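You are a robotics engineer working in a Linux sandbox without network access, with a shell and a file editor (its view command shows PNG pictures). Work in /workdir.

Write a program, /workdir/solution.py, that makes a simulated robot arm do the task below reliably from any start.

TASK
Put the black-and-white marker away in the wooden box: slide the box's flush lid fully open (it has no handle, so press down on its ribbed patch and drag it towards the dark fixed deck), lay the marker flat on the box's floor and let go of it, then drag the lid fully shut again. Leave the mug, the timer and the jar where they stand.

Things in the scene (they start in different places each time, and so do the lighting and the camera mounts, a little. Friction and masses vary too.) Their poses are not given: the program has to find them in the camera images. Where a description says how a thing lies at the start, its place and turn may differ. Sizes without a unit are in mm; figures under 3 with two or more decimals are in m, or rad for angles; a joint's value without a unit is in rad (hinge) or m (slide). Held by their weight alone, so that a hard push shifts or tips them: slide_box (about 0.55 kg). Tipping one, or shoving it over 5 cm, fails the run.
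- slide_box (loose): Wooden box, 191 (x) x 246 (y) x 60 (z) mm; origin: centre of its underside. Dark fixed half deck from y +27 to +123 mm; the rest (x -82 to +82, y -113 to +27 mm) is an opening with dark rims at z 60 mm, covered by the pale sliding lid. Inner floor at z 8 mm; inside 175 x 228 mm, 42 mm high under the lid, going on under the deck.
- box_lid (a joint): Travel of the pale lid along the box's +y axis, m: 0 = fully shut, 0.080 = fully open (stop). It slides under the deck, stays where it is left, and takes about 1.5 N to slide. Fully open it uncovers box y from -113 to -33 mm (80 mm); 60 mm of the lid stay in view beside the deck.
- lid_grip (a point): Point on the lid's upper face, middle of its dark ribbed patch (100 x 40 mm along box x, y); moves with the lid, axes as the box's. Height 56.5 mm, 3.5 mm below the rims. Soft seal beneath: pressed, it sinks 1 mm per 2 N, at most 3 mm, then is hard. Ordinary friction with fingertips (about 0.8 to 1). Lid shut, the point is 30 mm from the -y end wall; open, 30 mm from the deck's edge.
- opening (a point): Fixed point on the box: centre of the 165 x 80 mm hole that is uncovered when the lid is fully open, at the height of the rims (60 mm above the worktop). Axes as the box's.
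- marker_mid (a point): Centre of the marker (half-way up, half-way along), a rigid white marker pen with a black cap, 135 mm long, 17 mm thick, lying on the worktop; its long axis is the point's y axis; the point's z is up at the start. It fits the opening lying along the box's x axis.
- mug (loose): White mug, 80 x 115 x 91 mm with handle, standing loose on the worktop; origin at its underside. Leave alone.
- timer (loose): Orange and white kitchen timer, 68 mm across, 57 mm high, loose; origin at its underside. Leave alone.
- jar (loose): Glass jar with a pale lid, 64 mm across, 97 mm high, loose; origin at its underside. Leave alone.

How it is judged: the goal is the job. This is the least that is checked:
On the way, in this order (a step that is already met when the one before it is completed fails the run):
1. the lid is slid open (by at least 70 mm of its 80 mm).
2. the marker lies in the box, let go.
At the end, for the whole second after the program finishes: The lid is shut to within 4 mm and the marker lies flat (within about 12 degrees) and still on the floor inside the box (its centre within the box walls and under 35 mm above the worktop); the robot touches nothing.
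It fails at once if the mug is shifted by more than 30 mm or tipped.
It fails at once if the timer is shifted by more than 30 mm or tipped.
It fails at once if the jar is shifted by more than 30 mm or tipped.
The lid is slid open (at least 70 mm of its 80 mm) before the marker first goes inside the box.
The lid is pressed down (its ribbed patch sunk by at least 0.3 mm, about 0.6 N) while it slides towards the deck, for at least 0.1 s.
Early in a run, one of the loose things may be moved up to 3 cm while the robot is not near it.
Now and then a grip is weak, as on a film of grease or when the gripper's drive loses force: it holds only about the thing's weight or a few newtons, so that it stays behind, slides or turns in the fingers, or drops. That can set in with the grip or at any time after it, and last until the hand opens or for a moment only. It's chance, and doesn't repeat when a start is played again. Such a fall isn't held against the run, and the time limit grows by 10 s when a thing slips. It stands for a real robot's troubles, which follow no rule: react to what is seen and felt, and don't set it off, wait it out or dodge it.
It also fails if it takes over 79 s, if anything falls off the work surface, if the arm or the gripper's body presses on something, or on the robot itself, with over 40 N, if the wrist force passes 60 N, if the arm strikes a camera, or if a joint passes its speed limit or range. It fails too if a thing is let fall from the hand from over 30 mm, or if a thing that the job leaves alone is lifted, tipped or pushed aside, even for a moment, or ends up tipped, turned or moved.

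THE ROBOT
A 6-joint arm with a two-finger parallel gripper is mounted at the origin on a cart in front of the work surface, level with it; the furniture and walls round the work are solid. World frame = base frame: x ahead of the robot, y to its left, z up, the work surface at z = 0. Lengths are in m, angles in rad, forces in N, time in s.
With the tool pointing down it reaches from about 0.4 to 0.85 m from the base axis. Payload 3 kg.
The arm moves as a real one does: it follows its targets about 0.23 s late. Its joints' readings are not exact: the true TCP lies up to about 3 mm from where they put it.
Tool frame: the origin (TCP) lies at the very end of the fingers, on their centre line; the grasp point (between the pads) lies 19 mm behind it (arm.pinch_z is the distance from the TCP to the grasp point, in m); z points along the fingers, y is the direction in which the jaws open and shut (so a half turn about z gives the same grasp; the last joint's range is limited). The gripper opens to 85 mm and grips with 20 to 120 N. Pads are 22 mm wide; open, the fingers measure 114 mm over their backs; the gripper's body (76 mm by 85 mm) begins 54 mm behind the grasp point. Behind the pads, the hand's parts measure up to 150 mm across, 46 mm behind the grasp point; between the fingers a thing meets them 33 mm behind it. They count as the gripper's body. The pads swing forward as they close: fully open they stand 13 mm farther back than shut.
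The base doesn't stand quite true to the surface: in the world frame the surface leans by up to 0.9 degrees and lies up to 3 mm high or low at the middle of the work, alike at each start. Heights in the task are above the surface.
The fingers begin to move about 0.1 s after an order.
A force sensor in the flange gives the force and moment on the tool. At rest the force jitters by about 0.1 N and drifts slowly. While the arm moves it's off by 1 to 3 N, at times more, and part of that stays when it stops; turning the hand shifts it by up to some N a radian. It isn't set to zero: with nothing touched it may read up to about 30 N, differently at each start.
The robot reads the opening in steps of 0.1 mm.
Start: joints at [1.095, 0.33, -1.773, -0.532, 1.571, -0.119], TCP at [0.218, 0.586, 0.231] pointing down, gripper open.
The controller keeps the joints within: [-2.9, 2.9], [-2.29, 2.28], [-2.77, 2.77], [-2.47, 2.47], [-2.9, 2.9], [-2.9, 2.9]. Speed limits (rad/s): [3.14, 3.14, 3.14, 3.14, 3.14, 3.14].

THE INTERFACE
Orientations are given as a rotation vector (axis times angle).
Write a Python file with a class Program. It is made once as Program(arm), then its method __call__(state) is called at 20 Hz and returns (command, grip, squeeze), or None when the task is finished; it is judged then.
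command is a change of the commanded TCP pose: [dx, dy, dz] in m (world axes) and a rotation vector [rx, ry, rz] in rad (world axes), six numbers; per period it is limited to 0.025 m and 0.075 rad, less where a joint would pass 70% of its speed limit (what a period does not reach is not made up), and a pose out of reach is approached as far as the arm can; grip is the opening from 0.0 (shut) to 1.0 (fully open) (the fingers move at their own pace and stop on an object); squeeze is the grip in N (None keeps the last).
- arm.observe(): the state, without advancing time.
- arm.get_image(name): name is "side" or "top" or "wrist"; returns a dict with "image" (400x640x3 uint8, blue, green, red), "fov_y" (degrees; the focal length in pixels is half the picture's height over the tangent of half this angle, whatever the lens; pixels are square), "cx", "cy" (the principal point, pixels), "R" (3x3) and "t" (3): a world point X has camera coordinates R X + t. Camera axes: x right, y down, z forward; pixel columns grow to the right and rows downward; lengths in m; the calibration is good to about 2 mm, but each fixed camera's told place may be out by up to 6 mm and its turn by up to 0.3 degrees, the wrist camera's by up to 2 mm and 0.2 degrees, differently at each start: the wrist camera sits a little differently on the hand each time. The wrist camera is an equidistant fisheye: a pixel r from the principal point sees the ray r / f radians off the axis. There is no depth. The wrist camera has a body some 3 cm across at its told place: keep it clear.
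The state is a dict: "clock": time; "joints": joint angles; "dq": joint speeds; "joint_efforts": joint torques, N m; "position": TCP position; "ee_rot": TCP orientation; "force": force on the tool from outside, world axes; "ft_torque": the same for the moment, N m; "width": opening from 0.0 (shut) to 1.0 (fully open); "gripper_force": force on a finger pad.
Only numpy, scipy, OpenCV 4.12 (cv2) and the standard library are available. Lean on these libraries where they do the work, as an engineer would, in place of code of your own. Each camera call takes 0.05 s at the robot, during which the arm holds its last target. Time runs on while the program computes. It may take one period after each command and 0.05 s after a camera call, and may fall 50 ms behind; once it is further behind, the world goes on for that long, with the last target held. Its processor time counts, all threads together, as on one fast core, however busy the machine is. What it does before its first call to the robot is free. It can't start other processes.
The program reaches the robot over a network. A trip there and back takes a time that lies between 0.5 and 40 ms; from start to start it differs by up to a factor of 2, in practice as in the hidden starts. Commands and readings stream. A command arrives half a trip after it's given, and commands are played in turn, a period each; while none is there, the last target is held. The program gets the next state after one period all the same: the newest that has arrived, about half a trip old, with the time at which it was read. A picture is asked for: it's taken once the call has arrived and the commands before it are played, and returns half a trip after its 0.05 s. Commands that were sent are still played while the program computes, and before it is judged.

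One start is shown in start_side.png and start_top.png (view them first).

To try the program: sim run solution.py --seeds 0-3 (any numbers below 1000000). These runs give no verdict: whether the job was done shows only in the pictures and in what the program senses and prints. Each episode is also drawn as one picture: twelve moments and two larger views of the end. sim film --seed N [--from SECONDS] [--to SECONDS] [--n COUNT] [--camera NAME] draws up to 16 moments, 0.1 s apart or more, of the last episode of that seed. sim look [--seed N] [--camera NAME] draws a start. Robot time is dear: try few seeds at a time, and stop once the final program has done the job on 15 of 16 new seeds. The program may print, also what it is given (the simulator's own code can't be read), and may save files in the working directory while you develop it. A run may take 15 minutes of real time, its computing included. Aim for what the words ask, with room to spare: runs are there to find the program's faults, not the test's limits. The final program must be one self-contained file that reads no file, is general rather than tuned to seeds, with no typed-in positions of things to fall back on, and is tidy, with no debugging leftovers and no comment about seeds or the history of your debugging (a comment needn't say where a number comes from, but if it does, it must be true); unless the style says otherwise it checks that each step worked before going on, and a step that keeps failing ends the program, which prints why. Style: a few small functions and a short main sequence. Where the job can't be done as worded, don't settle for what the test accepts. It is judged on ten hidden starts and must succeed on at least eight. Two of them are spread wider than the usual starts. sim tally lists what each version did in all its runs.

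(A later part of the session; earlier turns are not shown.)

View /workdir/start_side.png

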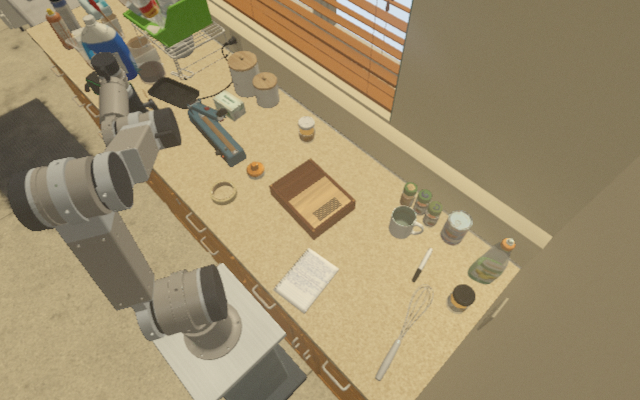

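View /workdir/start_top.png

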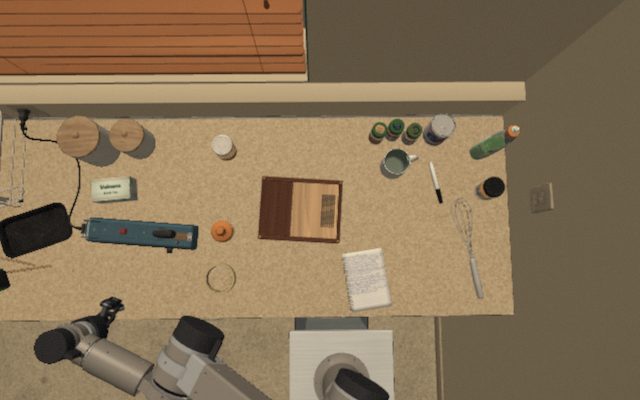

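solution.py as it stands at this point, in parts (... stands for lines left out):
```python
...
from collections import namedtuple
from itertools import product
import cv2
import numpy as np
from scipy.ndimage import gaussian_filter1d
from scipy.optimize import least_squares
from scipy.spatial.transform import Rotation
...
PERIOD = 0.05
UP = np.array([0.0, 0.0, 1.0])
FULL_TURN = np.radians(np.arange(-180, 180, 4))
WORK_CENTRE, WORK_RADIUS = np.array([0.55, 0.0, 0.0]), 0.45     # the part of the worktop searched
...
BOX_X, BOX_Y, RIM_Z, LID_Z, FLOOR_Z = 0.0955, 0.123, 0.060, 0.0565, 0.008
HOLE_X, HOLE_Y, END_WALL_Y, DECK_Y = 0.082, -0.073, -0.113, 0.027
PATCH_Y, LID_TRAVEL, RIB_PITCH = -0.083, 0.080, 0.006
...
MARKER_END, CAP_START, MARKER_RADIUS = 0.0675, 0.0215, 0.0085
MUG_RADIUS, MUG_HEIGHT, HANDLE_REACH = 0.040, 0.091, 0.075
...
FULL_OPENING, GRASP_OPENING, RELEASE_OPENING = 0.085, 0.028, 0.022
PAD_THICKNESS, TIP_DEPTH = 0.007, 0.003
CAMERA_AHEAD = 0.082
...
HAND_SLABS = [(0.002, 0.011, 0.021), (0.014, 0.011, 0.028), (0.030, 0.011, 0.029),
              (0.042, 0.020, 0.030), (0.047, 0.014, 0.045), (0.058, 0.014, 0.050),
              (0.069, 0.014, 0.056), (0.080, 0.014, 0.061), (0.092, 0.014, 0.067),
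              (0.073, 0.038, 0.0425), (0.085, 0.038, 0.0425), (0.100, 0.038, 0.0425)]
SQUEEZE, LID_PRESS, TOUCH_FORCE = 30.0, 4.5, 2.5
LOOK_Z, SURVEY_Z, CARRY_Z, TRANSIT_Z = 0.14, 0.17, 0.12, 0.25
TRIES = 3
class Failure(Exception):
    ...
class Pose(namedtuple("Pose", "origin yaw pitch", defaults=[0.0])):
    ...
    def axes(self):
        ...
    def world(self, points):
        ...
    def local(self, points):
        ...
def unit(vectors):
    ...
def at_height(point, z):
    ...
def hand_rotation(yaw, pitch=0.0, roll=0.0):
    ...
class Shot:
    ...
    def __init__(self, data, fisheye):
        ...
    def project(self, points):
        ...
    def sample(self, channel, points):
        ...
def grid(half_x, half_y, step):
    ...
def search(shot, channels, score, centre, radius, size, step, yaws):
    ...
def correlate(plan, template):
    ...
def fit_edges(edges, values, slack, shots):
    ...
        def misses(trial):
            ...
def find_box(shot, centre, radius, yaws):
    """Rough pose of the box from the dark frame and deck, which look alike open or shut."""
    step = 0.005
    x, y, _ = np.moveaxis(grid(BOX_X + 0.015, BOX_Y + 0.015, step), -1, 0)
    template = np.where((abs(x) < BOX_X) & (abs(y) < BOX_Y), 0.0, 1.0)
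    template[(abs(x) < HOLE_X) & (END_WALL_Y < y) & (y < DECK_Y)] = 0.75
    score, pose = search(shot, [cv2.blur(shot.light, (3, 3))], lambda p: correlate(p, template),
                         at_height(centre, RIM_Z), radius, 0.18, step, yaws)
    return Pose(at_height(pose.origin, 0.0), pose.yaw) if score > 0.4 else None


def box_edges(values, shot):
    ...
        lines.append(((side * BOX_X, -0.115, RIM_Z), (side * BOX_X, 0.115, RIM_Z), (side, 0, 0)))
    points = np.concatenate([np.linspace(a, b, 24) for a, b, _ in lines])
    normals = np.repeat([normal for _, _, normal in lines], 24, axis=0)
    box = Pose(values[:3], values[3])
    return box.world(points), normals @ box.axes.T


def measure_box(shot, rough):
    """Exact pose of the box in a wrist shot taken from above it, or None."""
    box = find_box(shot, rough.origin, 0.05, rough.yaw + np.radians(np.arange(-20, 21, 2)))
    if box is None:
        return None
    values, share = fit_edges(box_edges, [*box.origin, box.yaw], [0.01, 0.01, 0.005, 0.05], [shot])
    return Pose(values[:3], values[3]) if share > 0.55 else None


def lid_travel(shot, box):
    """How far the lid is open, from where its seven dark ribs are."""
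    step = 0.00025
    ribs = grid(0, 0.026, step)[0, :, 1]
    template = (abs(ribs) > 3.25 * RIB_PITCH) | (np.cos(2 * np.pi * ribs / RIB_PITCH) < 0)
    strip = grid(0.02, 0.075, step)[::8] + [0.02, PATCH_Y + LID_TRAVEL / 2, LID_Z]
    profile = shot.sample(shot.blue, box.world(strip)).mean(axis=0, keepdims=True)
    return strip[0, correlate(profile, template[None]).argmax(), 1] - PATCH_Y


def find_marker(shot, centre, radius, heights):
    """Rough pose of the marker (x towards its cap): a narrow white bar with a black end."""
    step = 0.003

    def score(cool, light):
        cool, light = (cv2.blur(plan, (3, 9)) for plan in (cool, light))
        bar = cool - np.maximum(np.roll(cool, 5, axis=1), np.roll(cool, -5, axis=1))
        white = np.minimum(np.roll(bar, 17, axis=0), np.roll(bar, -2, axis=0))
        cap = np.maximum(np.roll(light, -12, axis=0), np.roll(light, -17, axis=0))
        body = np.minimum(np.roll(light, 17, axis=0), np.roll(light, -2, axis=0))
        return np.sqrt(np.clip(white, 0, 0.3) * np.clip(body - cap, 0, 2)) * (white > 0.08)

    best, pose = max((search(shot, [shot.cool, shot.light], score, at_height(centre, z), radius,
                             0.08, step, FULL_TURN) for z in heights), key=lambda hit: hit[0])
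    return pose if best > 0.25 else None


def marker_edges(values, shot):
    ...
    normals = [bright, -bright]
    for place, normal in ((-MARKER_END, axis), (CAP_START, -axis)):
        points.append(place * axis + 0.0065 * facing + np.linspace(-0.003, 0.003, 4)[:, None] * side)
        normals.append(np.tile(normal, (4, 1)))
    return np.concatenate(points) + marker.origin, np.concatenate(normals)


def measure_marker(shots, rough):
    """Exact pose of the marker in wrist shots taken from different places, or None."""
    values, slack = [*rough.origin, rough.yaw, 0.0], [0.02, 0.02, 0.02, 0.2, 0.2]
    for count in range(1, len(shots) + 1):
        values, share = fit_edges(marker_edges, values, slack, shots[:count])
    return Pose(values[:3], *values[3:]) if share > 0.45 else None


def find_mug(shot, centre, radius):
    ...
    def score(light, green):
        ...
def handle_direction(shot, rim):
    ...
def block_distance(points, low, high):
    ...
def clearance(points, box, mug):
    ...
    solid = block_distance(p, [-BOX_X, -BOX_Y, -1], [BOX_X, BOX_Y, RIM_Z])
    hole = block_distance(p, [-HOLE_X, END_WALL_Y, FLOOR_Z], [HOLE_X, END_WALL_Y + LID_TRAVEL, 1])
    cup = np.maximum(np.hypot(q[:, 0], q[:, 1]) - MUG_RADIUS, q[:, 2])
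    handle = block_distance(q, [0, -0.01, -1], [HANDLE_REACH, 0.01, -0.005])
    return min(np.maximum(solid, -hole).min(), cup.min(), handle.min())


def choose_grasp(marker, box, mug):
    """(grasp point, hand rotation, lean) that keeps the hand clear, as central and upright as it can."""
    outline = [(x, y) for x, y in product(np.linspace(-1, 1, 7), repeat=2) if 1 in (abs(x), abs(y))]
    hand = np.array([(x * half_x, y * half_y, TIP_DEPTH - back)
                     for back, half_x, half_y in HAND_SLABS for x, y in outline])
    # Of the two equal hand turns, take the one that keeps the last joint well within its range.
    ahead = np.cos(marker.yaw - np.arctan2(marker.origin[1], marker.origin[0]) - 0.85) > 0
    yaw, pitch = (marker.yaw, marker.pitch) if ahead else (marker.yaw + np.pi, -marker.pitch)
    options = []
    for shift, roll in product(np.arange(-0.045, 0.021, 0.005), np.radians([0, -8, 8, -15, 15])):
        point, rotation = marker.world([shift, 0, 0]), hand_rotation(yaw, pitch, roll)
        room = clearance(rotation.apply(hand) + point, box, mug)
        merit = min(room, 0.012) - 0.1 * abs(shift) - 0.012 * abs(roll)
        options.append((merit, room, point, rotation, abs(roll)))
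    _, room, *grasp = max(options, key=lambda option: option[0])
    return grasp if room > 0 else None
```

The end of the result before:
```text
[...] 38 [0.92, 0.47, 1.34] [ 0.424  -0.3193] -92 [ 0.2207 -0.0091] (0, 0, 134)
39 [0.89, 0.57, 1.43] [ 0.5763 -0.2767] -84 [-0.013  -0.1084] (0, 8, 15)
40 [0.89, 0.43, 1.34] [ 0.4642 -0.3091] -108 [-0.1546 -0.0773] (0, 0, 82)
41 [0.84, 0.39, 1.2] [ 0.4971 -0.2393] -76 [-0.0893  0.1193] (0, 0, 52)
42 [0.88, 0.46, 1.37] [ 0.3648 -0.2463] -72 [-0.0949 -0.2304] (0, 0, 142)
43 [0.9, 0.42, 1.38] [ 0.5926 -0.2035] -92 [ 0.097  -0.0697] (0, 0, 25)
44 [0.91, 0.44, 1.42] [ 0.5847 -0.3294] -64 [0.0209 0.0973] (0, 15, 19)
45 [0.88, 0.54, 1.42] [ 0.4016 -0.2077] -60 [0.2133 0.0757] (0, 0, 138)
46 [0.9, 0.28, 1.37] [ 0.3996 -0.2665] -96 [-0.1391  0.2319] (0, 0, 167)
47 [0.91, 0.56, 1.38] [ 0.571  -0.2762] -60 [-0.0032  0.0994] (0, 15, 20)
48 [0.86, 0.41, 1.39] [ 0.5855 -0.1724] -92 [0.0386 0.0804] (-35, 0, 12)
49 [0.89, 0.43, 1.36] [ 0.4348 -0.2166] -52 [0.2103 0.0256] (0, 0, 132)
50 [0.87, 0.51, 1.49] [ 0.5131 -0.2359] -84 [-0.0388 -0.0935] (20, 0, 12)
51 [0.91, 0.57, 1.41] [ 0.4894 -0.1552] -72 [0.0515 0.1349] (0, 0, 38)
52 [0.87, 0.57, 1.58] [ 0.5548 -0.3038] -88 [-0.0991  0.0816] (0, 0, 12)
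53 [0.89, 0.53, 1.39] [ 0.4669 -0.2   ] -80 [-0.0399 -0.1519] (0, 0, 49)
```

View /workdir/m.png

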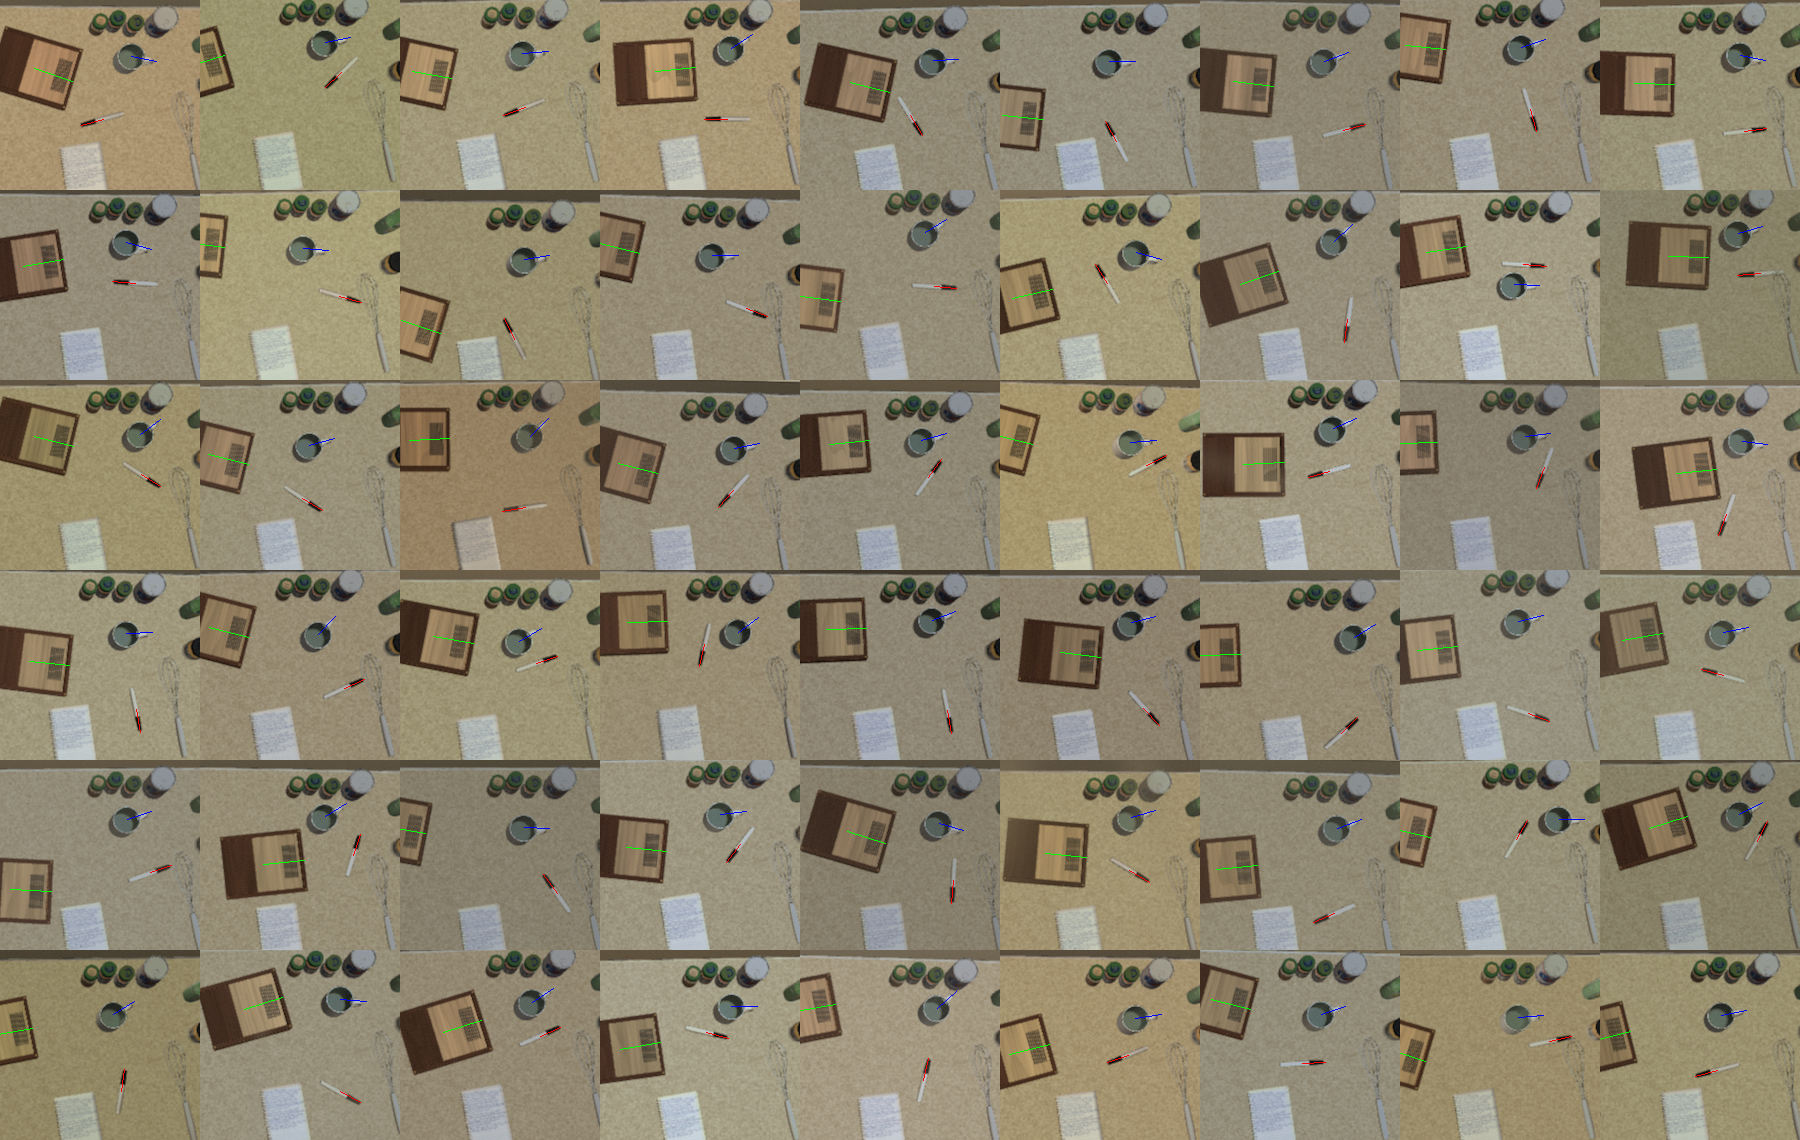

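```bash
cd /workdir; python3 - <<'E'
s=open('solution.py').read()
s=s.replace("return Pose(at_height(pose.origin, 0.0), pose.yaw) if score > 0.4 else None","return Pose(at_height(pose.origin, 0.0), pose.yaw)")
s=s.replace("    score, pose = search(shot, [cv2.blur(shot.light, (3, 3))], lambda p: correlate(p, template),\n                         at_height","    _, pose = search(shot, [cv2.blur(shot.light, (3, 3))], lambda p: correlate(p, template),\n                     at_height")
s=s.replace("    if box is None:\n        return None\n    values, share = fit_edges(box","    values, share = fit_edges(box")
s=s.replace("best > 0.25","best > 0.2")
s+='''

def lies_in_box(marker, box):
    x, y, z = box.local(marker.origin)
    return abs(x) < BOX_X and abs(y) < BOX_Y and z < 0.034 and abs(marker.pitch) < 0.2


# ---------------------------------------------------------------- motion

class Hand:
    """Keeps the commanded pose and turns wishes into commands."""

    def __init__(self, state):
        self.state = state
        self.target = np.array(state["position"])
        self.rotation = Rotation.from_rotvec(state["ee_rot"])
        self.opening = GRASP_OPENING

    position = property(lambda self: np.array(self.state["position"]))
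    force = property(lambda self: np.array(self.state["force"]))
    width = property(lambda self: self.state["width"] * FULL_OPENING)

    def step(self, target, rotation=None):
        rotation = self.rotation if rotation is None else rotation
        command = np.r_[target - self.target, (rotation * self.rotation.inv()).as_rotvec()]
        self.target, self.rotation = target, rotation
        return command, self.opening / FULL_OPENING, SQUEEZE

    def wait(self, seconds):
        """Hold still; returns the mean force over the last four periods."""
        forces = []
        for _ in range(round(seconds / PERIOD)):
            yield self.step(self.target)
            forces.append(self.force)
        return np.mean(forces[-4:], axis=0)

    def settle(self):
        for _ in range(20):
            if np.linalg.norm(self.position - self.target) < 0.0012:
                break
            yield self.step(self.target)

    def move(self, goal, rotation=None, speed=0.35, stop=lambda: False):
        """Smooth straight move; returns False if stop() cut it short."""
        start, first = self.target, self.rotation
        turn = np.zeros(3) if rotation is None else (rotation * first.inv()).as_rotvec()
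        distance = np.linalg.norm(goal - start)
        seconds = max(1.5 * distance / speed, 1.5 * np.linalg.norm(turn) / 1.3, 2.2 * distance ** 0.5)
        for u in np.linspace(0, 1, int(seconds / PERIOD) + 3)[1:]:
            if stop():
                return False
            share = u * u * (3 - 2 * u)
            yield self.step(start + share * (goal - start), Rotation.from_rotvec(share * turn) * first)
        return True

    def travel(self, goal, rotation, stop=lambda: False):
        """Rise to the goal's height first, then cross over to it."""
        if self.target[2] < goal[2] - 0.05:
            yield from self.move(at_height(self.target, min(goal[2], CARRY_Z)), speed=0.2, stop=stop)
        arrived = yield from self.move(goal, rotation, stop=stop)
        yield from self.settle()
        return arrived

    def jaws(self, opening):
        self.opening = opening
        yield from self.wait(0.3)
        for _ in range(30):
            before = self.width
            yield from self.wait(0.1)
            if abs(self.width - before) < 0.00015:
                break

    def touch(self, expected, margin):
        """Go down until something is felt, slowly within margin of the expected height.

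        Returns the height of the contact (None if there was none) and the force in free air.
        """
        free = yield from self.wait(0.2)
        clear = yield from self.move(at_height(self.target, expected + margin), speed=0.12,
                                     stop=lambda: self.force[2] - free[2] > 3 * TOUCH_FORCE)
        if not clear:
            yield from self.move(self.position, speed=0.5)
            return self.position[2], free
        yield from self.settle()
        free = yield from self.wait(0.2)
        while self.position[2] > expected - margin and self.target[2] > expected - 2 * margin:
            yield self.step(self.target - 0.007 * PERIOD * UP)
            if self.force[2] - free[2] > TOUCH_FORCE:
                yield self.step(at_height(self.target, self.position[2] - 0.0005))
                if (yield from self.wait(0.25))[2] - free[2] > 0.7 * TOUCH_FORCE:
                    return self.position[2], free
        return None, free

    def drag(self, direction, distance, free):
        """Slide along a surface at a steady downward force, until there or against a stop."""
        goal = self.position + distance * direction
        speed = 0.0
        for _ in range(round(8 / PERIOD)):
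            left, load = (goal - self.position) @ direction, self.force - free
            if left < 0 or (left < 0.006 and -load @ direction > 5.5):
                break
            speed = min(speed + 0.004, 0.045, 0.005 + 1.5 * left)
            sink = np.clip(0.0005 * (LID_PRESS - load[2]), -0.003, 0.003)
            yield self.step(self.target + PERIOD * (speed * direction - sink * UP))
        # The target leads the hand; taking that lead back keeps the lift from jerking the lid.
        yield self.step(at_height(self.position, self.target[2]))
        yield from self.wait(0.2)


# ---------------------------------------------------------------- the job

class Program:
    def __init__(self, arm):
        self.arm = arm
        self.hand = self.box = self.mug = None
        self.height_error = 0.0     # felt minus seen height of the lid
        self.steps = self.run()

    def __call__(self, state):
        self.hand = self.hand or Hand(state)
        self.hand.state = state
        try:
            return next(self.steps, None)
        except Failure as reason:
            print("Giving up:", reason)
            return None

    def run(self):
        top = self.shoot("top")
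        self.box = find_box(top, WORK_CENTRE, WORK_RADIUS, FULL_TURN)
        rim = find_mug(top, WORK_CENTRE, WORK_RADIUS)[1]
        self.mug = Pose(rim, handle_direction(top, rim))
        marker = find_marker(top, WORK_CENTRE, WORK_RADIUS, [MARKER_RADIUS])
        if marker is None:
            raise Failure("the marker is nowhere to be seen")
        yield from self.hand.move(self.box.world([0, HOLE_Y, TRANSIT_Z]), hand_rotation(self.box.yaw))
        yield from self.set_lid(LID_TRAVEL)
        yield from self.stow_marker(marker.origin)
        yield from self.set_lid(0.0)
        print("The marker is in the box and the lid is shut.")

    def shoot(self, camera):
        return Shot(self.arm.get_image(camera), fisheye=camera == "wrist")

    def look_at_box(self):
        """Measure the box anew from above; returns how far its lid is open."""
        for height in (LOOK_Z, SURVEY_Z, TRANSIT_Z):
            yield from self.hand.travel(self.box.world([-0.025, -0.06, height]),
                                        hand_rotation(self.box.yaw))
            shot = self.shoot("wrist")
            box = measure_box(shot, self.box)
            if box is not None:
                self.box = box
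                return lid_travel(shot, box)
        raise Failure("the wrist camera cannot make out the box")

    def set_lid(self, goal):
        """Press on the ribbed patch and drag the lid to one of its stops."""
        hand = self.hand
        hand.opening = 0.0
        for attempt in range(TRIES + 1):
            travel = yield from self.look_at_box()
            if abs(goal - travel) < 0.002:
                return
            if attempt == TRIES:
                raise Failure(f"the lid stays {1000 * abs(goal - travel):.0f} mm short of its stop")
            patch = self.box.world([0, PATCH_Y + travel, LID_Z])
            yield from hand.move(patch + 0.03 * UP, hand_rotation(self.box.yaw))
            height, free = yield from hand.touch(patch[2] + self.height_error, 0.007)
            if height is not None:
                self.height_error = height + (hand.force - free)[2] / 2000 - patch[2]
                direction = np.sign(goal - travel) * self.box.axes[:, 1]
                yield from hand.drag(direction, abs(goal - travel) + 0.001, free)
            yield from hand.move(hand.target + 0.012 * UP, speed=0.03)

    def stow_marker(self, near):
        """Carry the marker over until it is seen lying in the box."""
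        for attempt in range(TRIES + 2):
            marker = (yield from self.look_at_marker(near)) or (yield from self.look_all_over())
            if marker is None:
                x, y, _ = self.box.local(near)
                if abs(x) < HOLE_X and END_WALL_Y < y < DECK_Y:
                    print("The marker left the hand at the opening and has rolled out of sight.")
                    return
                raise Failure("the marker is nowhere to be seen")
            if lies_in_box(marker, self.box):
                return
            if attempt > TRIES:
                raise Failure("the marker keeps ending up outside the box")
            overhang = yield from self.pick(marker)
            if overhang is not None:
                yield from self.lay_in_box(overhang)
            near = self.hand.position

    def view_from(self, point):
        """A wrist shot with the camera a little beyond the point, so the fingers do not hide it."""
        place = at_height(point, SURVEY_Z) + (0.03 - CAMERA_AHEAD) * self.box.axes[:, 0]
        yield from self.hand.travel(place, hand_rotation(self.box.yaw))
        return self.shoot("wrist")

    def look_at_marker(self, near):
        """Measure the marker, and the mug if it is in view, from two places."""
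        heights = self.box.origin[2] + MARKER_RADIUS + np.array([0.0, RIM_Z / 2, RIM_Z])
        shots = [(yield from self.view_from(near))]
        rough = find_marker(shots[0], near, 0.13, heights)
        if rough is None:
            return None
        side = rough.axes[:, 1] * np.copysign(1, rough.local(self.mug.origin)[1])
        shots.append((yield from self.view_from(rough.origin + 0.07 * side)))
        score, rim = max((find_mug(shot, self.mug.origin, 0.05) for shot in shots), key=lambda h: h[0])
        if score > 0.9:
            self.mug = Pose(rim, self.mug.yaw)
        return measure_marker(shots, rough)

    def look_all_over(self):
        """Take the arm out of the top camera's way and search the whole worktop for the marker."""
        yield from self.hand.travel(at_height(self.home, TRANSIT_Z), hand_rotation(self.box.yaw))
        rough = find_marker(self.shoot("top"), WORK_CENTRE, WORK_RADIUS, [RIM_Z / 2])
        if rough is None:
            return None
        yield from self.hand.move(at_height(rough.origin, TRANSIT_Z))
        return (yield from self.look_at_marker(rough.origin))

    def pick(self, marker):
        """Take the marker by the fingertips; returns where its middle is along tool x, or None."""
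        hand = self.hand
        grasp = choose_grasp(marker, self.box, self.mug)
        if grasp is None:
            raise Failure("there is no room for the hand round the marker")
        point, rotation, lean = grasp
        hand.opening = GRASP_OPENING
        tips = point + rotation.apply([0, 0, TIP_DEPTH]) + self.height_error * UP
        # How far the lower fingertip is above the marker's support when the grasp is right.
        gap = MARKER_RADIUS - TIP_DEPTH * np.cos(lean) - (GRASP_OPENING / 2 + PAD_THICKNESS) * np.sin(lean)
        yield from hand.travel(at_height(tips, CARRY_Z), rotation)
        height, _ = yield from hand.touch(tips[2] - gap, 0.007)
        if height is not None:
            tips[2] = height + max(gap, 0.0) + 0.0005
        yield from hand.move(tips + 0.001 * UP)
        yield from hand.wait(0.3)
        yield from hand.move(tips - (hand.position - hand.target)[2] * UP)
        yield from hand.jaws(0.0)
        if self.holding():
            return rotation.inv().apply(marker.origin - point)[0]
        yield from hand.jaws(GRASP_OPENING)
        return None

    def holding(self):
        return 0.012 < self.hand.width < 0.021

    def lay_in_box(self, overhang):
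        """Lower the marker through the opening until it touches, then let go."""
        hand = self.hand
        place = self.box.world([-overhang, HOLE_Y + 0.002, FLOOR_Z + MARKER_RADIUS - TIP_DEPTH])
        yield from hand.travel(at_height(place, CARRY_Z), hand_rotation(self.box.yaw),
                               stop=lambda: not self.holding())
        if self.holding():
            yield from hand.touch(place[2] + self.height_error, 0.006)
        yield from hand.jaws(RELEASE_OPENING)
'''
s=s.replace('''        top = self.shoot("top")
        self.box''','''        self.home = self.hand.position
        top = self.shoot("top")
        self.box''').replace("self.hand = self.box = self.mug = None","self.hand = self.home = self.box = self.mug = None")
open('solution.py','w').write(s)
E
cat > dev/wrap.py <<'E'


# ---- development logging wrapper
import pickle as _pk, time as _tm
np.set_printoptions(precision=4,suppress=True,linewidth=200)
_L={'log':[],'shots':{},'tag':'','t':0}
def _fmt(r):
    if isinstance(r,Pose): return f"P({(r.origin*1e3).round(1)} {np.degrees(r.yaw):.1f} {np.degrees(r.pitch):.1f})"
    if isinstance(r,(tuple,list)): return '('+', '.join(_fmt(x) for x in r)+')'
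    if isinstance(r,(float,np.floating)): return f"{r:.4f}"
    if isinstance(r,Rotation): return str(r.as_euler('ZYX',degrees=True).round(0))
    return str(r)
def _wf(n,pick=lambda r:r):
    f=globals()[n]
    def g(*a,**k):
        r=f(*a,**k); print(f"{_L['t']:.1f} {n} {_fmt(pick(r))}"); return r
    globals()[n]=g
_wf('measure_box');_wf('lid_travel');_wf('measure_marker');_wf('choose_grasp')
_fe=fit_edges
def fit_edges(*a):
    r=_fe(*a)
    if r[1]<.7: print('   low share',round(r[1],2))
    return r
def _wg(c,n):
    f=getattr(c,n)
    def g(s,*a,**k):
        old=_L['tag']; _L['tag']=n; i=len(_L['log']); p0=_L['h']().position; f0=_L['h']().force
        r=yield from f(s,*a,**k); _L['tag']=old; h=_L['h']()
        F=np.array([l['force'] for l in _L['log'][i-1:]])-(a[2] if n=='drag' else f0)
        x=''
        if n=='touch': x=f"exp {a[0]*1e3:.1f} got {r[0] and round(r[0]*1e3,1)} F {(h.force-r[1]).round(1)}"
        if n=='drag': x=f"want {a[1]*1e3:.1f} did {(h.position-p0)@a[0]*1e3:.1f} Fz min {F[:,2].min():.1f} med {np.median(F[:,2]):.1f}"
        if n=='jaws': x=f"w {h.width*1e3:.1f} z {h.position[2]*1e3:.1f} F {F[-1].round(1)}"
        print(f"{_L['t']:.1f} {n} {x} peak {abs(F).max(0).round(1)}"); return r
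    setattr(c,n,g)
for _n in('touch','drag','jaws'): _wg(Hand,_n)
_P=Program
class Program(_P):
    def __init__(s,arm):
        super().__init__(arm); _L['h']=lambda:s.hand
    def shoot(s,c):
        d=s.arm.get_image(c); _L['shots'][f"{_L['t']:.1f}",c]=d
        return Shot(d,c=='wrist')
    def __call__(s,st):
        _L['t']=st['clock']; _L['log'].append(dict(st,tag=_L['tag'],cmd=s.hand.target if s.hand else st['position']))
        r=None
        try:
            r=super().__call__(st)
            if r is not None and 'HOOK' in globals(): r=HOOK(s,st,r)
        finally:
            if r is None or st['clock']>77 and len(_L['log'])%20==0:
                n=f"/workdir/dev/logs/{abs(_L['log'][0]['force'][0]):.3f}.pkl"; _pk.dump((_L['log'],_L['shots']),open(n,'wb')); print(n)
        return r
E
mkdir -p dev/logs; cat solution.py dev/wrap.py > dev/run.py; sim run dev/run.py --seeds 4
```

```text
seed 4: ran (44.38 s, 0.53 s of it while the program computed)
  peaks (forces smoothed over 0.04 s; joint_speed as a share of its limit): {'wrist_N': 26.06, 'joint_speed': 0.45}
  printed:
    5.0 measure_box P([591.   -3.7  -2.8] -14.2 0.0)
    5.0 lid_travel 0.0042
    8.8 touch exp 53.7 got 54.1 F [-2.9 -0.4  3.8] peak [1.9 2.2 4.7]
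    11.5 drag want 76.8 did 77.9 Fz min 1.1 med 3.7 peak [3.  5.5 4.9]
    13.9 measure_box P([591.   -3.8  -3. ] -14.2 0.0)
    13.9 lid_travel 0.0805
    16.4 measure_marker P([ 477.1 -170.3    7.9] -151.0 2.3)
    16.4 choose_grasp ([ 0.4771 -0.1703  0.0079], [ 29.   2. 180.], 0.0000)
    22.2 touch exp 1.7 got -0.1 F [-13.5   7.6  21.4] peak [14.2  8.7 21.7]
    23.3 jaws w 13.8 z 7.6 F [-1.4  2.2 12.1] peak [ 1.4  2.2 12.1]
    28.9 touch exp 12.8 got 15.1 F [-2.7  0.7  7.8] peak [2.8 1.  8.2]
    29.3 jaws w 22.0 z 15.1 F [ 2.3 -0.1 -8. ] peak [2.7 0.3 8. ]
    32.6 measure_marker P([573.3 -72.   14.7] 167.4 1.8)
    33.9 measure_box P([590.9  -3.8  -2.8] -14.2 0.0)
    33.9 lid_travel 0.0805
    38.0 touch exp 56.0 got 53.5 F [-2.3 -2.5  3.5] peak [2.9 2.5 2.6]
    40.9 drag want 81.5 did 81.7 Fz min 3.4 med 5.8 peak [ 8.7  5.1 15.2]
    43.0 measure_box P([590.9  -3.8  -2.7] -14.2 0.0)
    43.0 lid_travel 0.0000
    The marker is in the box and the lid is shut.
    /workdir/dev/logs/9.677.pkl
seed 4 drawn, picture: /workdir/pics/film_3_4.png
1 run
```

View /workdir/pics/film_3_4.png

```bash
cd /workdir; cat > dev/tr.py <<'E'
import pickle,sys,numpy as np
np.set_printoptions(precision=1,suppress=True,linewidth=200)
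log,sh=pickle.load(open(sys.argv[1],'rb')); a,b=map(float,sys.argv[2:4]); k=int(sys.argv[4]) if len(sys.argv)>4 else 1
L=[l for l in log if a<=l['clock']<=b]; f0=L[0]['force']; t0=L[0]['ft_torque']
for l in L[::k]: print(f"{l['clock']:.2f}",l['tag'],l['position']*1e3,(l['cmd']-l['position'])*1e3,l['force']-f0,(l['ft_torque']-t0)*100,round(l['width']*85,1),round(l['gripper_force'],1))
E
python3 dev/tr.py dev/logs/9.677.pkl 21.2 24.2; python3 dev/tr.py dev/logs/9.677.pkl 27.6 30;  sim film --seed 4 --from 22 --to 30 --n 9 --camera wrist
```

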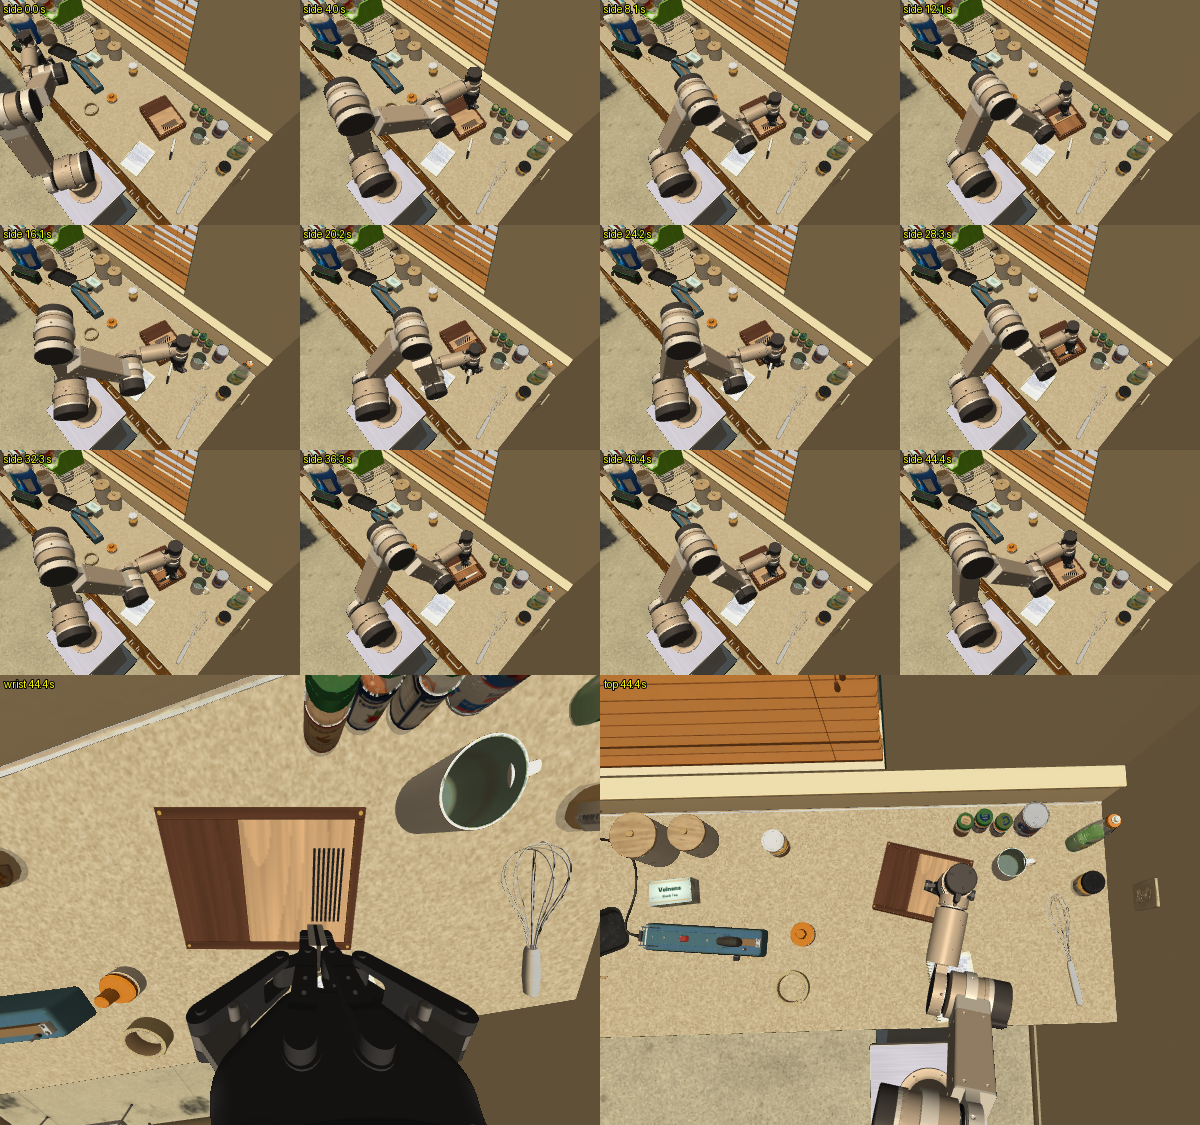

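```text
21.24 touch [ 477.1 -170.1    4.6] [-0.1 -0.3 -2.2] [0. 0. 0.] [0. 0. 0.] 27.9 0.0
21.29 touch [ 477.1 -170.1    4.2] [-0.1 -0.3 -2.2] [-0.4 -0.2  0.1] [ 0.4 -0.9 -1.9] 27.9 0.0
21.34 touch [ 477.1 -170.1    3.9] [-0.1 -0.3 -2.2] [-0.   0.2 -0.5] [ 1.   1.1 -1.2] 27.9 0.0
21.39 touch [ 477.1 -170.1    3.5] [-0.1 -0.3 -2.2] [ 0.   0.5 -0.4] [ 2.  -0.8 -1. ] 27.9 0.0
21.44 touch [ 477.1 -170.1    3.2] [-0.1 -0.3 -2.2] [ 0.4  0.3 -0.3] [ 1.9 -1.2 -1.9] 27.9 0.0
21.49 touch [ 477.1 -170.1    2.8] [-0.1 -0.3 -2.2] [ 0.3  0.8 -0.4] [ 0.6 -0.7  0.9] 27.9 0.0
21.54 touch [ 477.1 -170.1    2.5] [-0.1 -0.3 -2.2] [-0.1  0.5 -0.6] [ 1.  -1.4 -0.9] 27.9 0.0
21.59 touch [ 477.1 -170.1    2.1] [-0.1 -0.3 -2.2] [0.  0.8 0.2] [ 3.2 -0.2 -2.3] 27.9 0.0
21.64 touch [ 477.1 -170.1    1.8] [-0.1 -0.2 -2.2] [ 0.1  0.8 -0.4] [ 3.1 -3.2 -0.2] 27.9 0.0
21.69 touch [ 477.1 -170.1    1.4] [-0.1 -0.3 -2.2] [0.4 0.7 0.4] [-0.2 -3.1 -0.9] 27.9 0.0
21.74 touch [ 477.1 -170.1    1.1] [-0.1 -0.3 -2.2] [0.4 0.8 0.1] [ 0.7 -2.4 -0.4] 27.9 0.0
21.79 touch [ 477.1 -170.1    0.7] [-0.1 -0.3 -2.2] [0.7 0.4 0.4] [-0.7 -1.7 -0.1] 27.9 0.0
21.84 touch [ 477.1 -170.1    0.4] [-0.1 -0.3 -2.2] [ 0.2  0.8 -0.1] [ 0.7 -1.9  0.3] 27.9 0.0
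21.89 touch [ 477.1 -170.2    0.1] [-0.2 -0.2 -2.3] [-1.6  1.   4.2] [ 6.  32.5 -2.7] 27.9 2.2
21.94 touch [ 477.2 -170.3   -0. ] [-0.2 -0.1 -0.3] [-6.8  4.8 14. ] [ 82.1 131.2  -8.4] 27.9 7.0
21.99 touch [ 477.3 -170.3   -0.1] [-0.3 -0.1 -0.3] [-13.    7.9  20.9] [130.7 257.8 -10. ] 27.9 10.6
22.04 touch [ 477.3 -170.3   -0.1] [-0.3 -0.1 -0.3] [-13.2   7.9  20.4] [131.1 268.5  -9.4] 27.9 10.4
22.09 touch [ 477.3 -170.3   -0.1] [-0.3 -0.1 -0.3] [-13.1   7.7  20.2] [132.6 268.6 -11.1] 27.9 10.4
22.14 touch [ 477.3 -170.3   -0.1] [-0.3 -0.1 -0.3] [-13.1   8.1  20.5] [131.9 267.4 -10.2] 27.9 10.4
22.19 touch [ 477.3 -170.3   -0.1] [-0.3 -0.1 -0.3] [-13.2   7.9  20.5] [133.6 269.2  -9.8] 27.9 10.4
22.24  [ 477.3 -170.3   -0.1] [-0.3 -0.1  0.5] [-13.3   8.1  20.4] [133.  267.  -10.2] 27.9 10.4
22.29  [ 477.3 -170.3   -0.1] [-0.3 -0.1  2.3] [-13.2   7.9  20.5] [132.5 269.6  -9.3] 27.9 10.4
22.34  [ 477.3 -170.3   -0.1] [-0.3 -0.1  4.4] [-13.2   7.9  20.3] [131.6 269.3 -10.9] 27.9 10.4
22.39  [ 477.3 -170.3   -0.1] [-0.3 -0.1  6.2] [-13.4   7.9  20.6] [132.7 269.5 -10.6] 27.9 10.4
22.44  [ 477.5 -170.4    0.3] [-0.5  0.   6.6] [ 0.5  0.6 -1.3] [ 1.4 -0.8 -0.1] 27.9 0.0
22.49  [ 477.7 -170.5    1.3] [-0.7  0.1  5.7] [ 0.3  0.3 -0.5] [ 0.3 -3.9 -1. ] 27.9 0.0
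22.54  [ 477.7 -170.5    2.3] [-0.7  0.1  4.6] [ 0.6  0.8 -1.7] [ 1.6 -3.2 -0.4] 27.9 0.0
22.59  [ 477.8 -170.6    3.7] [-0.8  0.2  3.2] [ 0.5 -0.1 -1.5] [-0.  -1.2 -2. ] 27.9 0.0
22.64  [ 478.1 -170.7    4.9] [-1.1  0.4  2. ] [ 0.4  0.6 -1.7] [ 3.6 -2.  -0.5] 27.9 0.0
22.69  [ 478.3 -170.8    5.9] [-1.3  0.5  1. ] [ 0.7  0.2 -1.7] [ 2.2 -5.2  0.3] 27.9 0.0
22.74  [ 478.5 -170.9    6.7] [-1.5  0.6  0.2] [ 0.5  0.2 -1.4] [ 2.5 -3.3 -0.2] 27.9 0.0
22.79  [ 478.6 -171.     7.2] [-1.6  0.6 -0.5] [ 0.4  0.6 -1.4] [ 3.2 -3.6  0.1] 27.9 0.0
22.84  [ 478.7 -171.     7.6] [-1.7  0.7 -1.3] [ 0.7  0.4 -1.7] [ 2.9 -2.4 -0.9] 27.9 0.0
22.89  [ 478.7 -171.     7.8] [-1.7  0.7 -1.7] [ 0.9 -0.3 -1.2] [ 0.1 -4.3 -0.2] 27.9 0.0
22.94 jaws [ 478.7 -171.1    7.9] [-1.8  0.7 -1.8] [ 1.  -0.1 -1.7] [ 0.6 -1.9  0.5] 27.9 0.0
22.99 jaws [ 478.8 -171.1    7.9] [-1.8  0.7 -1.8] [ 0.9  0.3 -1.5] [ 0.1 -3.3  1. ] 27.9 0.0
23.04 jaws [ 478.7 -171.1    7.9] [-1.8  0.7 -1.8] [ 1.3  0.1 -1.5] [ 1.1 -6.7  0.1] 23.3 0.0
23.09 jaws [ 478.2 -170.8    7.6] [-1.2  0.4 -1.5] [ 0.5 -0.2 -1.2] [-1.3 -4.9  0.2] 15.9 0.1
23.14 jaws [ 478.1 -170.7    7.6] [-1.1  0.3 -1.5] [-0.5  1.8 10.6] [33.3 19.8  0. ] 13.8 28.8
23.19 jaws [ 478.1 -170.7    7.6] [-1.1  0.3 -1.5] [-0.3  1.9 10.8] [32.8 21.6 -1. ] 13.8 28.9
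23.24 jaws [ 478.1 -170.7    7.6] [-1.1  0.3 -1.5] [-0.3  1.6 10.8] [32.3 20.   1.1] 13.8 28.9
23.29 jaws [ 478.1 -170.7    7.6] [-1.1  0.3 -1.5] [-0.5  1.9 10.8] [32.5 21.1 -1.3] 13.8 28.9
23.34  [ 478.1 -170.7    7.6] [-1.1  0.3 -0.5] [-0.5  1.7 10.6] [32.4 20.1 -1.2] 13.8 28.9
23.39  [ 478.1 -170.7    7.6] [-1.1  0.3  2.1] [-0.3  1.6 10.7] [31.9 21.2  0. ] 13.8 28.9
23.44  [ 478.2 -170.7    7.7] [-1.2  0.4  6. ] [ 0.5  0.3 -0.3] [ 4.9  2.  -0.6] 13.7 29.3
23.49  [ 478.  -170.7    8.3] [-1.   0.3 10.9] [ 0.7 -0.1 -2. ] [ 0.8 -3.8 -0.8] 13.6 29.2
23.54  [ 477.4 -170.4    9.4] [-0.5 -0.  16.3] [ 0.5  0.6 -2.9] [ 2.2 -3.7 -0.7] 13.6 29.2
23.59  [ 477.2 -170.3   11.7] [-0.2 -0.1 21.3] [ 0.2  0.1 -2.8] [ 2.1 -0.7 -0.3] 13.6 29.2
23.64  [ 477.2 -170.2   15.4] [-0.2 -0.1 25.8] [ 0.4  0.2 -2.6] [ 2.4 -3.2 -2.4] 13.6 29.2
23.69  [ 477.3 -170.3   20. ] [-0.3 -0.1 29.7] [ 0.7 -0.2 -2.1] [ 0.2 -3.  -1.5] 13.6 29.2
23.74  [ 477.4 -170.3   25.7] [-0.4 -0.1 32.9] [ 0.2 -0.2 -1.8] [-0.3 -2.9 -0.9] 13.6 29.2
23.79  [ 477.5 -170.4   32.2] [-0.5  0.  35.4] [ 0.9 -0.1 -2. ] [ 1.  -2.4  0.3] 13.6 29.2
23.84  [ 477.6 -170.4   39.4] [-0.6  0.1 37. ] [-0.1  0.7 -1.7] [ 1.3  1.4 -0.9] 13.6 29.2
23.89  [ 477.6 -170.4   47.1] [-0.6  0.1 37.9] [ 0.   0.  -1.4] [ 0.1 -0.2 -2.8] 13.6 29.2
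23.94  [ 477.2 -170.2   54.9] [-0.2 -0.1 38.2] [ 0.8  0.1 -2.3] [ 1.9 -2.8 -0.4] 13.6 29.2
23.99  [ 476.5 -169.9   62.7] [ 0.5 -0.5 37.8] [ 0.6  0.4 -1.6] [ 1.9 -2.8 -0. ] 13.6 29.2
24.04  [ 475.4 -169.3   70.1] [ 1.6 -1.1 36.9] [ 2.4  0.6 -1. ] [ 0.4 -5.6 -0.3] 13.6 29.2
24.09  [ 474.1 -168.6   77.2] [ 2.9 -1.8 35.2] [ 0.6  0.5 -1.6] [ 2.3 -2.2  1.2] 13.6 29.2
24.14  [ 473.7 -168.4   84.6] [ 3.3 -1.9 31.8] [ 1.   0.5 -1.4] [ 3.1 -2.3 -2.1] 13.6 29.3
24.19  [ 473.7 -168.4   91.8] [ 3.3 -1.9 27.3] [ 1.4  0.4 -1.5] [ 0.8 -2.5  0.1] 13.6 29.3
27.64 touch [572.9 -72.2  19.7] [ 0.7 -0.4 -0.8] [0. 0. 0.] [0. 0. 0.] 13.6 29.3
27.69 touch [572.9 -72.2  19.4] [ 0.7 -0.4 -0.6] [ 0.3 -0.2  0.3] [-0.6 -2.5 -2.5] 13.6 29.3
27.74 touch [572.9 -72.2  19.2] [ 0.7 -0.4 -0.4] [ 0.4 -0.2 -0.3] [-1.8 -0.6  0.1] 13.6 29.3
27.79 touch [572.9 -72.2  19.1] [ 0.8 -0.4 -0.3] [ 0.5 -0.3 -0.4] [-1.6 -2.2 -3. ] 13.6 29.3
27.84 touch [572.9 -72.2  19. ] [ 0.8 -0.4 -0.2] [ 0.2 -0.3  0.3] [-1.3 -1.7 -2.4] 13.6 29.3
27.89 touch [572.9 -72.1  18.9] [ 0.8 -0.4 -0.5] [ 0.2 -0.   0.1] [-0.3  0.2 -1. ] 13.6 29.3
27.94 touch [572.9 -72.2  18.9] [ 0.8 -0.4 -0.8] [ 0.1 -0.4  0.1] [-0.5 -2.  -2.8] 13.6 29.3
27.99 touch [572.9 -72.2  18.8] [ 0.8 -0.4 -1. ] [-0.1 -0.5  0.1] [-3.4  1.1  0.3] 13.6 29.3
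28.04 touch [572.8 -72.1  18.6] [ 0.8 -0.5 -1.2] [-0.1 -0.4 -0.1] [-0.6 -1.4 -1.7] 13.6 29.3
28.09 touch [572.8 -72.1  18.4] [ 0.8 -0.5 -1.3] [-0.3 -0.1 -0.3] [-1.8  0.9 -1.1] 13.6 29.3
28.14 touch [572.7 -72.1  18.1] [ 0.9 -0.5 -1.4] [ 0.  -0.1 -0.5] [-1.9  0.  -2.3] 13.6 29.3
28.19 touch [572.7 -72.1  17.8] [ 0.9 -0.5 -1.4] [ 0.3 -0.3 -0.5] [-1.2 -1.5  1.5] 13.6 29.3
28.24 touch [572.6 -72.1  17.4] [ 1.  -0.5 -1.4] [ 0.4 -0.5 -0.6] [-1.8 -3.2  0.7] 13.6 29.3
28.29 touch [572.6 -72.1  17.1] [ 1.  -0.5 -1.4] [ 0.6 -0.3 -0.3] [-1.  -3.9  0.5] 13.6 29.3
28.34 touch [572.6 -72.1  16.7] [ 1.1 -0.5 -1.4] [ 0.7 -0.6  0.5] [-1.9 -2.1 -0.8] 13.6 29.4
28.39 touch [572.5 -72.1  16.4] [ 1.1 -0.5 -1.4] [ 0.5 -0.9  1.4] [-4.   1.  -0.6] 13.6 29.6
28.44 touch [572.5 -72.1  16. ] [ 1.2 -0.5 -1.4] [ 0.5 -0.7  1.1] [-4.2  2.7  1.1] 13.6 29.7
28.49 touch [572.9 -72.2  15.9] [ 0.7 -0.4 -1.7] [ 0.2 -0.8  0.9] [-1.1  9.3 -1.4] 13.6 29.8
28.54 touch [573.2 -72.2  15.8] [ 0.4 -0.4 -1.9] [ 0.2 -0.5  1.4] [-0.1 12.9  0. ] 13.6 29.8
28.59 touch [573.4 -72.3  15.5] [ 0.3 -0.3 -2. ] [-0.2 -0.4  1.7] [ 0.7 16.8 -0.3] 13.6 29.9
28.64 touch [573.5 -72.3  15.3] [ 0.2 -0.3 -2. ] [-0.9 -0.1  2.6] [ 3.8 24.4 -1.3] 13.6 30.1
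28.69 touch [573.7 -72.4  15.2] [-0.1 -0.2 -0.4] [-1.6 -0.1  7. ] [ 8.4 47.4 -1.4] 13.6 31.1
28.74 touch [573.9 -72.4  15.1] [-0.3 -0.2 -0.4] [-2.1  0.2  8.2] [12.4 57.9 -1.3] 13.6 31.5
28.79 touch [574.  -72.4  15.1] [-0.4 -0.2 -0.4] [-2.   0.7  7.6] [12.3 57.3 -2.4] 13.6 31.4
28.84 touch [574.  -72.4  15.1] [-0.4 -0.2 -0.4] [-2.3  0.6  7.7] [ 9.7 57.6 -1.6] 13.6 31.4
28.89 touch [574.  -72.4  15.1] [-0.4 -0.2 -0.4] [-2.4  0.7  7.8] [11.3 57.3 -2.7] 13.6 31.4
28.94 touch [574.  -72.4  15.1] [-0.3 -0.2 -0.4] [-2.4  0.5  7.8] [11.  59.6 -2.7] 13.6 31.4
28.99 jaws [574.  -72.4  15.1] [-0.4 -0.1 -0.4] [-2.4  0.7  7.7] [11.  58.8 -0.4] 13.6 31.4
29.04 jaws [574.  -72.4  15.1] [-0.3 -0.2 -0.4] [-2.3  0.6  7.9] [11.1 59.1 -1.1] 13.6 31.4
29.09 jaws [574.  -72.4  15.1] [-0.3 -0.2 -0.3] [0.4 0.5 0.3] [ 1.7 -2.5 -1.6] 18.3 0.0
29.14 jaws [574.  -72.4  15.1] [-0.3 -0.2 -0.3] [0.3 0.5 0.3] [ 1.4 -1.5 -2.2] 21.8 0.0
29.19 jaws [574.  -72.4  15.1] [-0.3 -0.2 -0.3] [-0.2  0.3  0. ] [ 1.   0.2 -1.1] 21.9 0.0
29.24 jaws [574.  -72.4  15.1] [-0.3 -0.2 -0.3] [ 0.2  0.2 -0. ] [ 1.7  0.8 -1. ] 22.0 0.0
29.29 jaws [574.  -72.4  15.1] [-0.3 -0.2 -0.3] [ 0.2  0.5 -0. ] [-0.6 -0.4 -0.8] 22.0 0.0
29.34 jaws [574.  -72.4  15.1] [-0.3 -0.2 -0.3] [-0.   0.3 -0.2] [ 2.2 -1.2 -3. ] 22.0 0.0
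29.39  [574.  -72.4  15.1] [-0.3 -0.2  0.7] [ 0.1  0.4 -0. ] [ 1.6 -0.  -1.7] 22.0 0.0
29.44  [574.  -72.4  15.1] [-0.3 -0.2  3.7] [ 0.3  0.6 -0. ] [ 0.9 -0.  -1.7] 22.0 0.0
29.49  [574.  -72.4  15.1] [-0.3 -0.2  8.3] [-0.   0.6 -0.1] [-0.3 -0.2 -3.5] 22.0 0.0
29.54  [573.9 -72.4  15.1] [-0.3 -0.2 14.4] [ 0.1  0.4 -1. ] [-0.3  0.3 -1.9] 22.0 0.0
29.59  [573.7 -72.4  16.3] [-0.1 -0.2 20.5] [-0.6 -0.1 -1.1] [ 0.6  3.4 -2.9] 22.0 0.0
29.64  [574.  -72.4  19.3] [-0.3 -0.2 25.5] [ 0.6 -0.3 -1.2] [-1.9 -1.3 -0.8] 22.0 0.0
29.69  [574.5 -72.6  24. ] [-0.9 -0.  29.6] [ 1.3  0.2 -1. ] [ 0.9 -2.9 -1.7] 22.0 0.0
29.74  [575.2 -72.8  29.9] [-1.6  0.2 32.8] [-0.4 -0.3 -0.6] [ 0.  -0.2 -0.6] 22.0 0.0
29.79  [575.7 -72.9  36.7] [-2.1  0.3 35.3] [ 1.1 -0.3 -0.2] [ 0.8 -3.3 -2.5] 22.0 0.0
29.84  [576. -73.  44.] [-2.4  0.4 37.2] [ 0.7 -0.9  0.2] [-0.6 -2.5 -0.5] 22.0 0.0
29.89  [576.1 -73.   51.7] [-2.4  0.4 38.2] [ 0.4 -0.5 -0.1] [-1.8 -0.3 -2. ] 22.0 0.0
29.94  [575.8 -72.9  59.7] [-2.1  0.3 38.3] [ 0.9 -0.2 -0.5] [-1.2 -1.2 -2.5] 22.0 0.0
29.99  [575.1 -72.7  67.7] [-1.5  0.1 37.6] [ 1.1 -0.6 -0.3] [ 1.9 -4.5 -2.1] 22.0 0.0
picture: /workdir/pics/part_0_4.png
```

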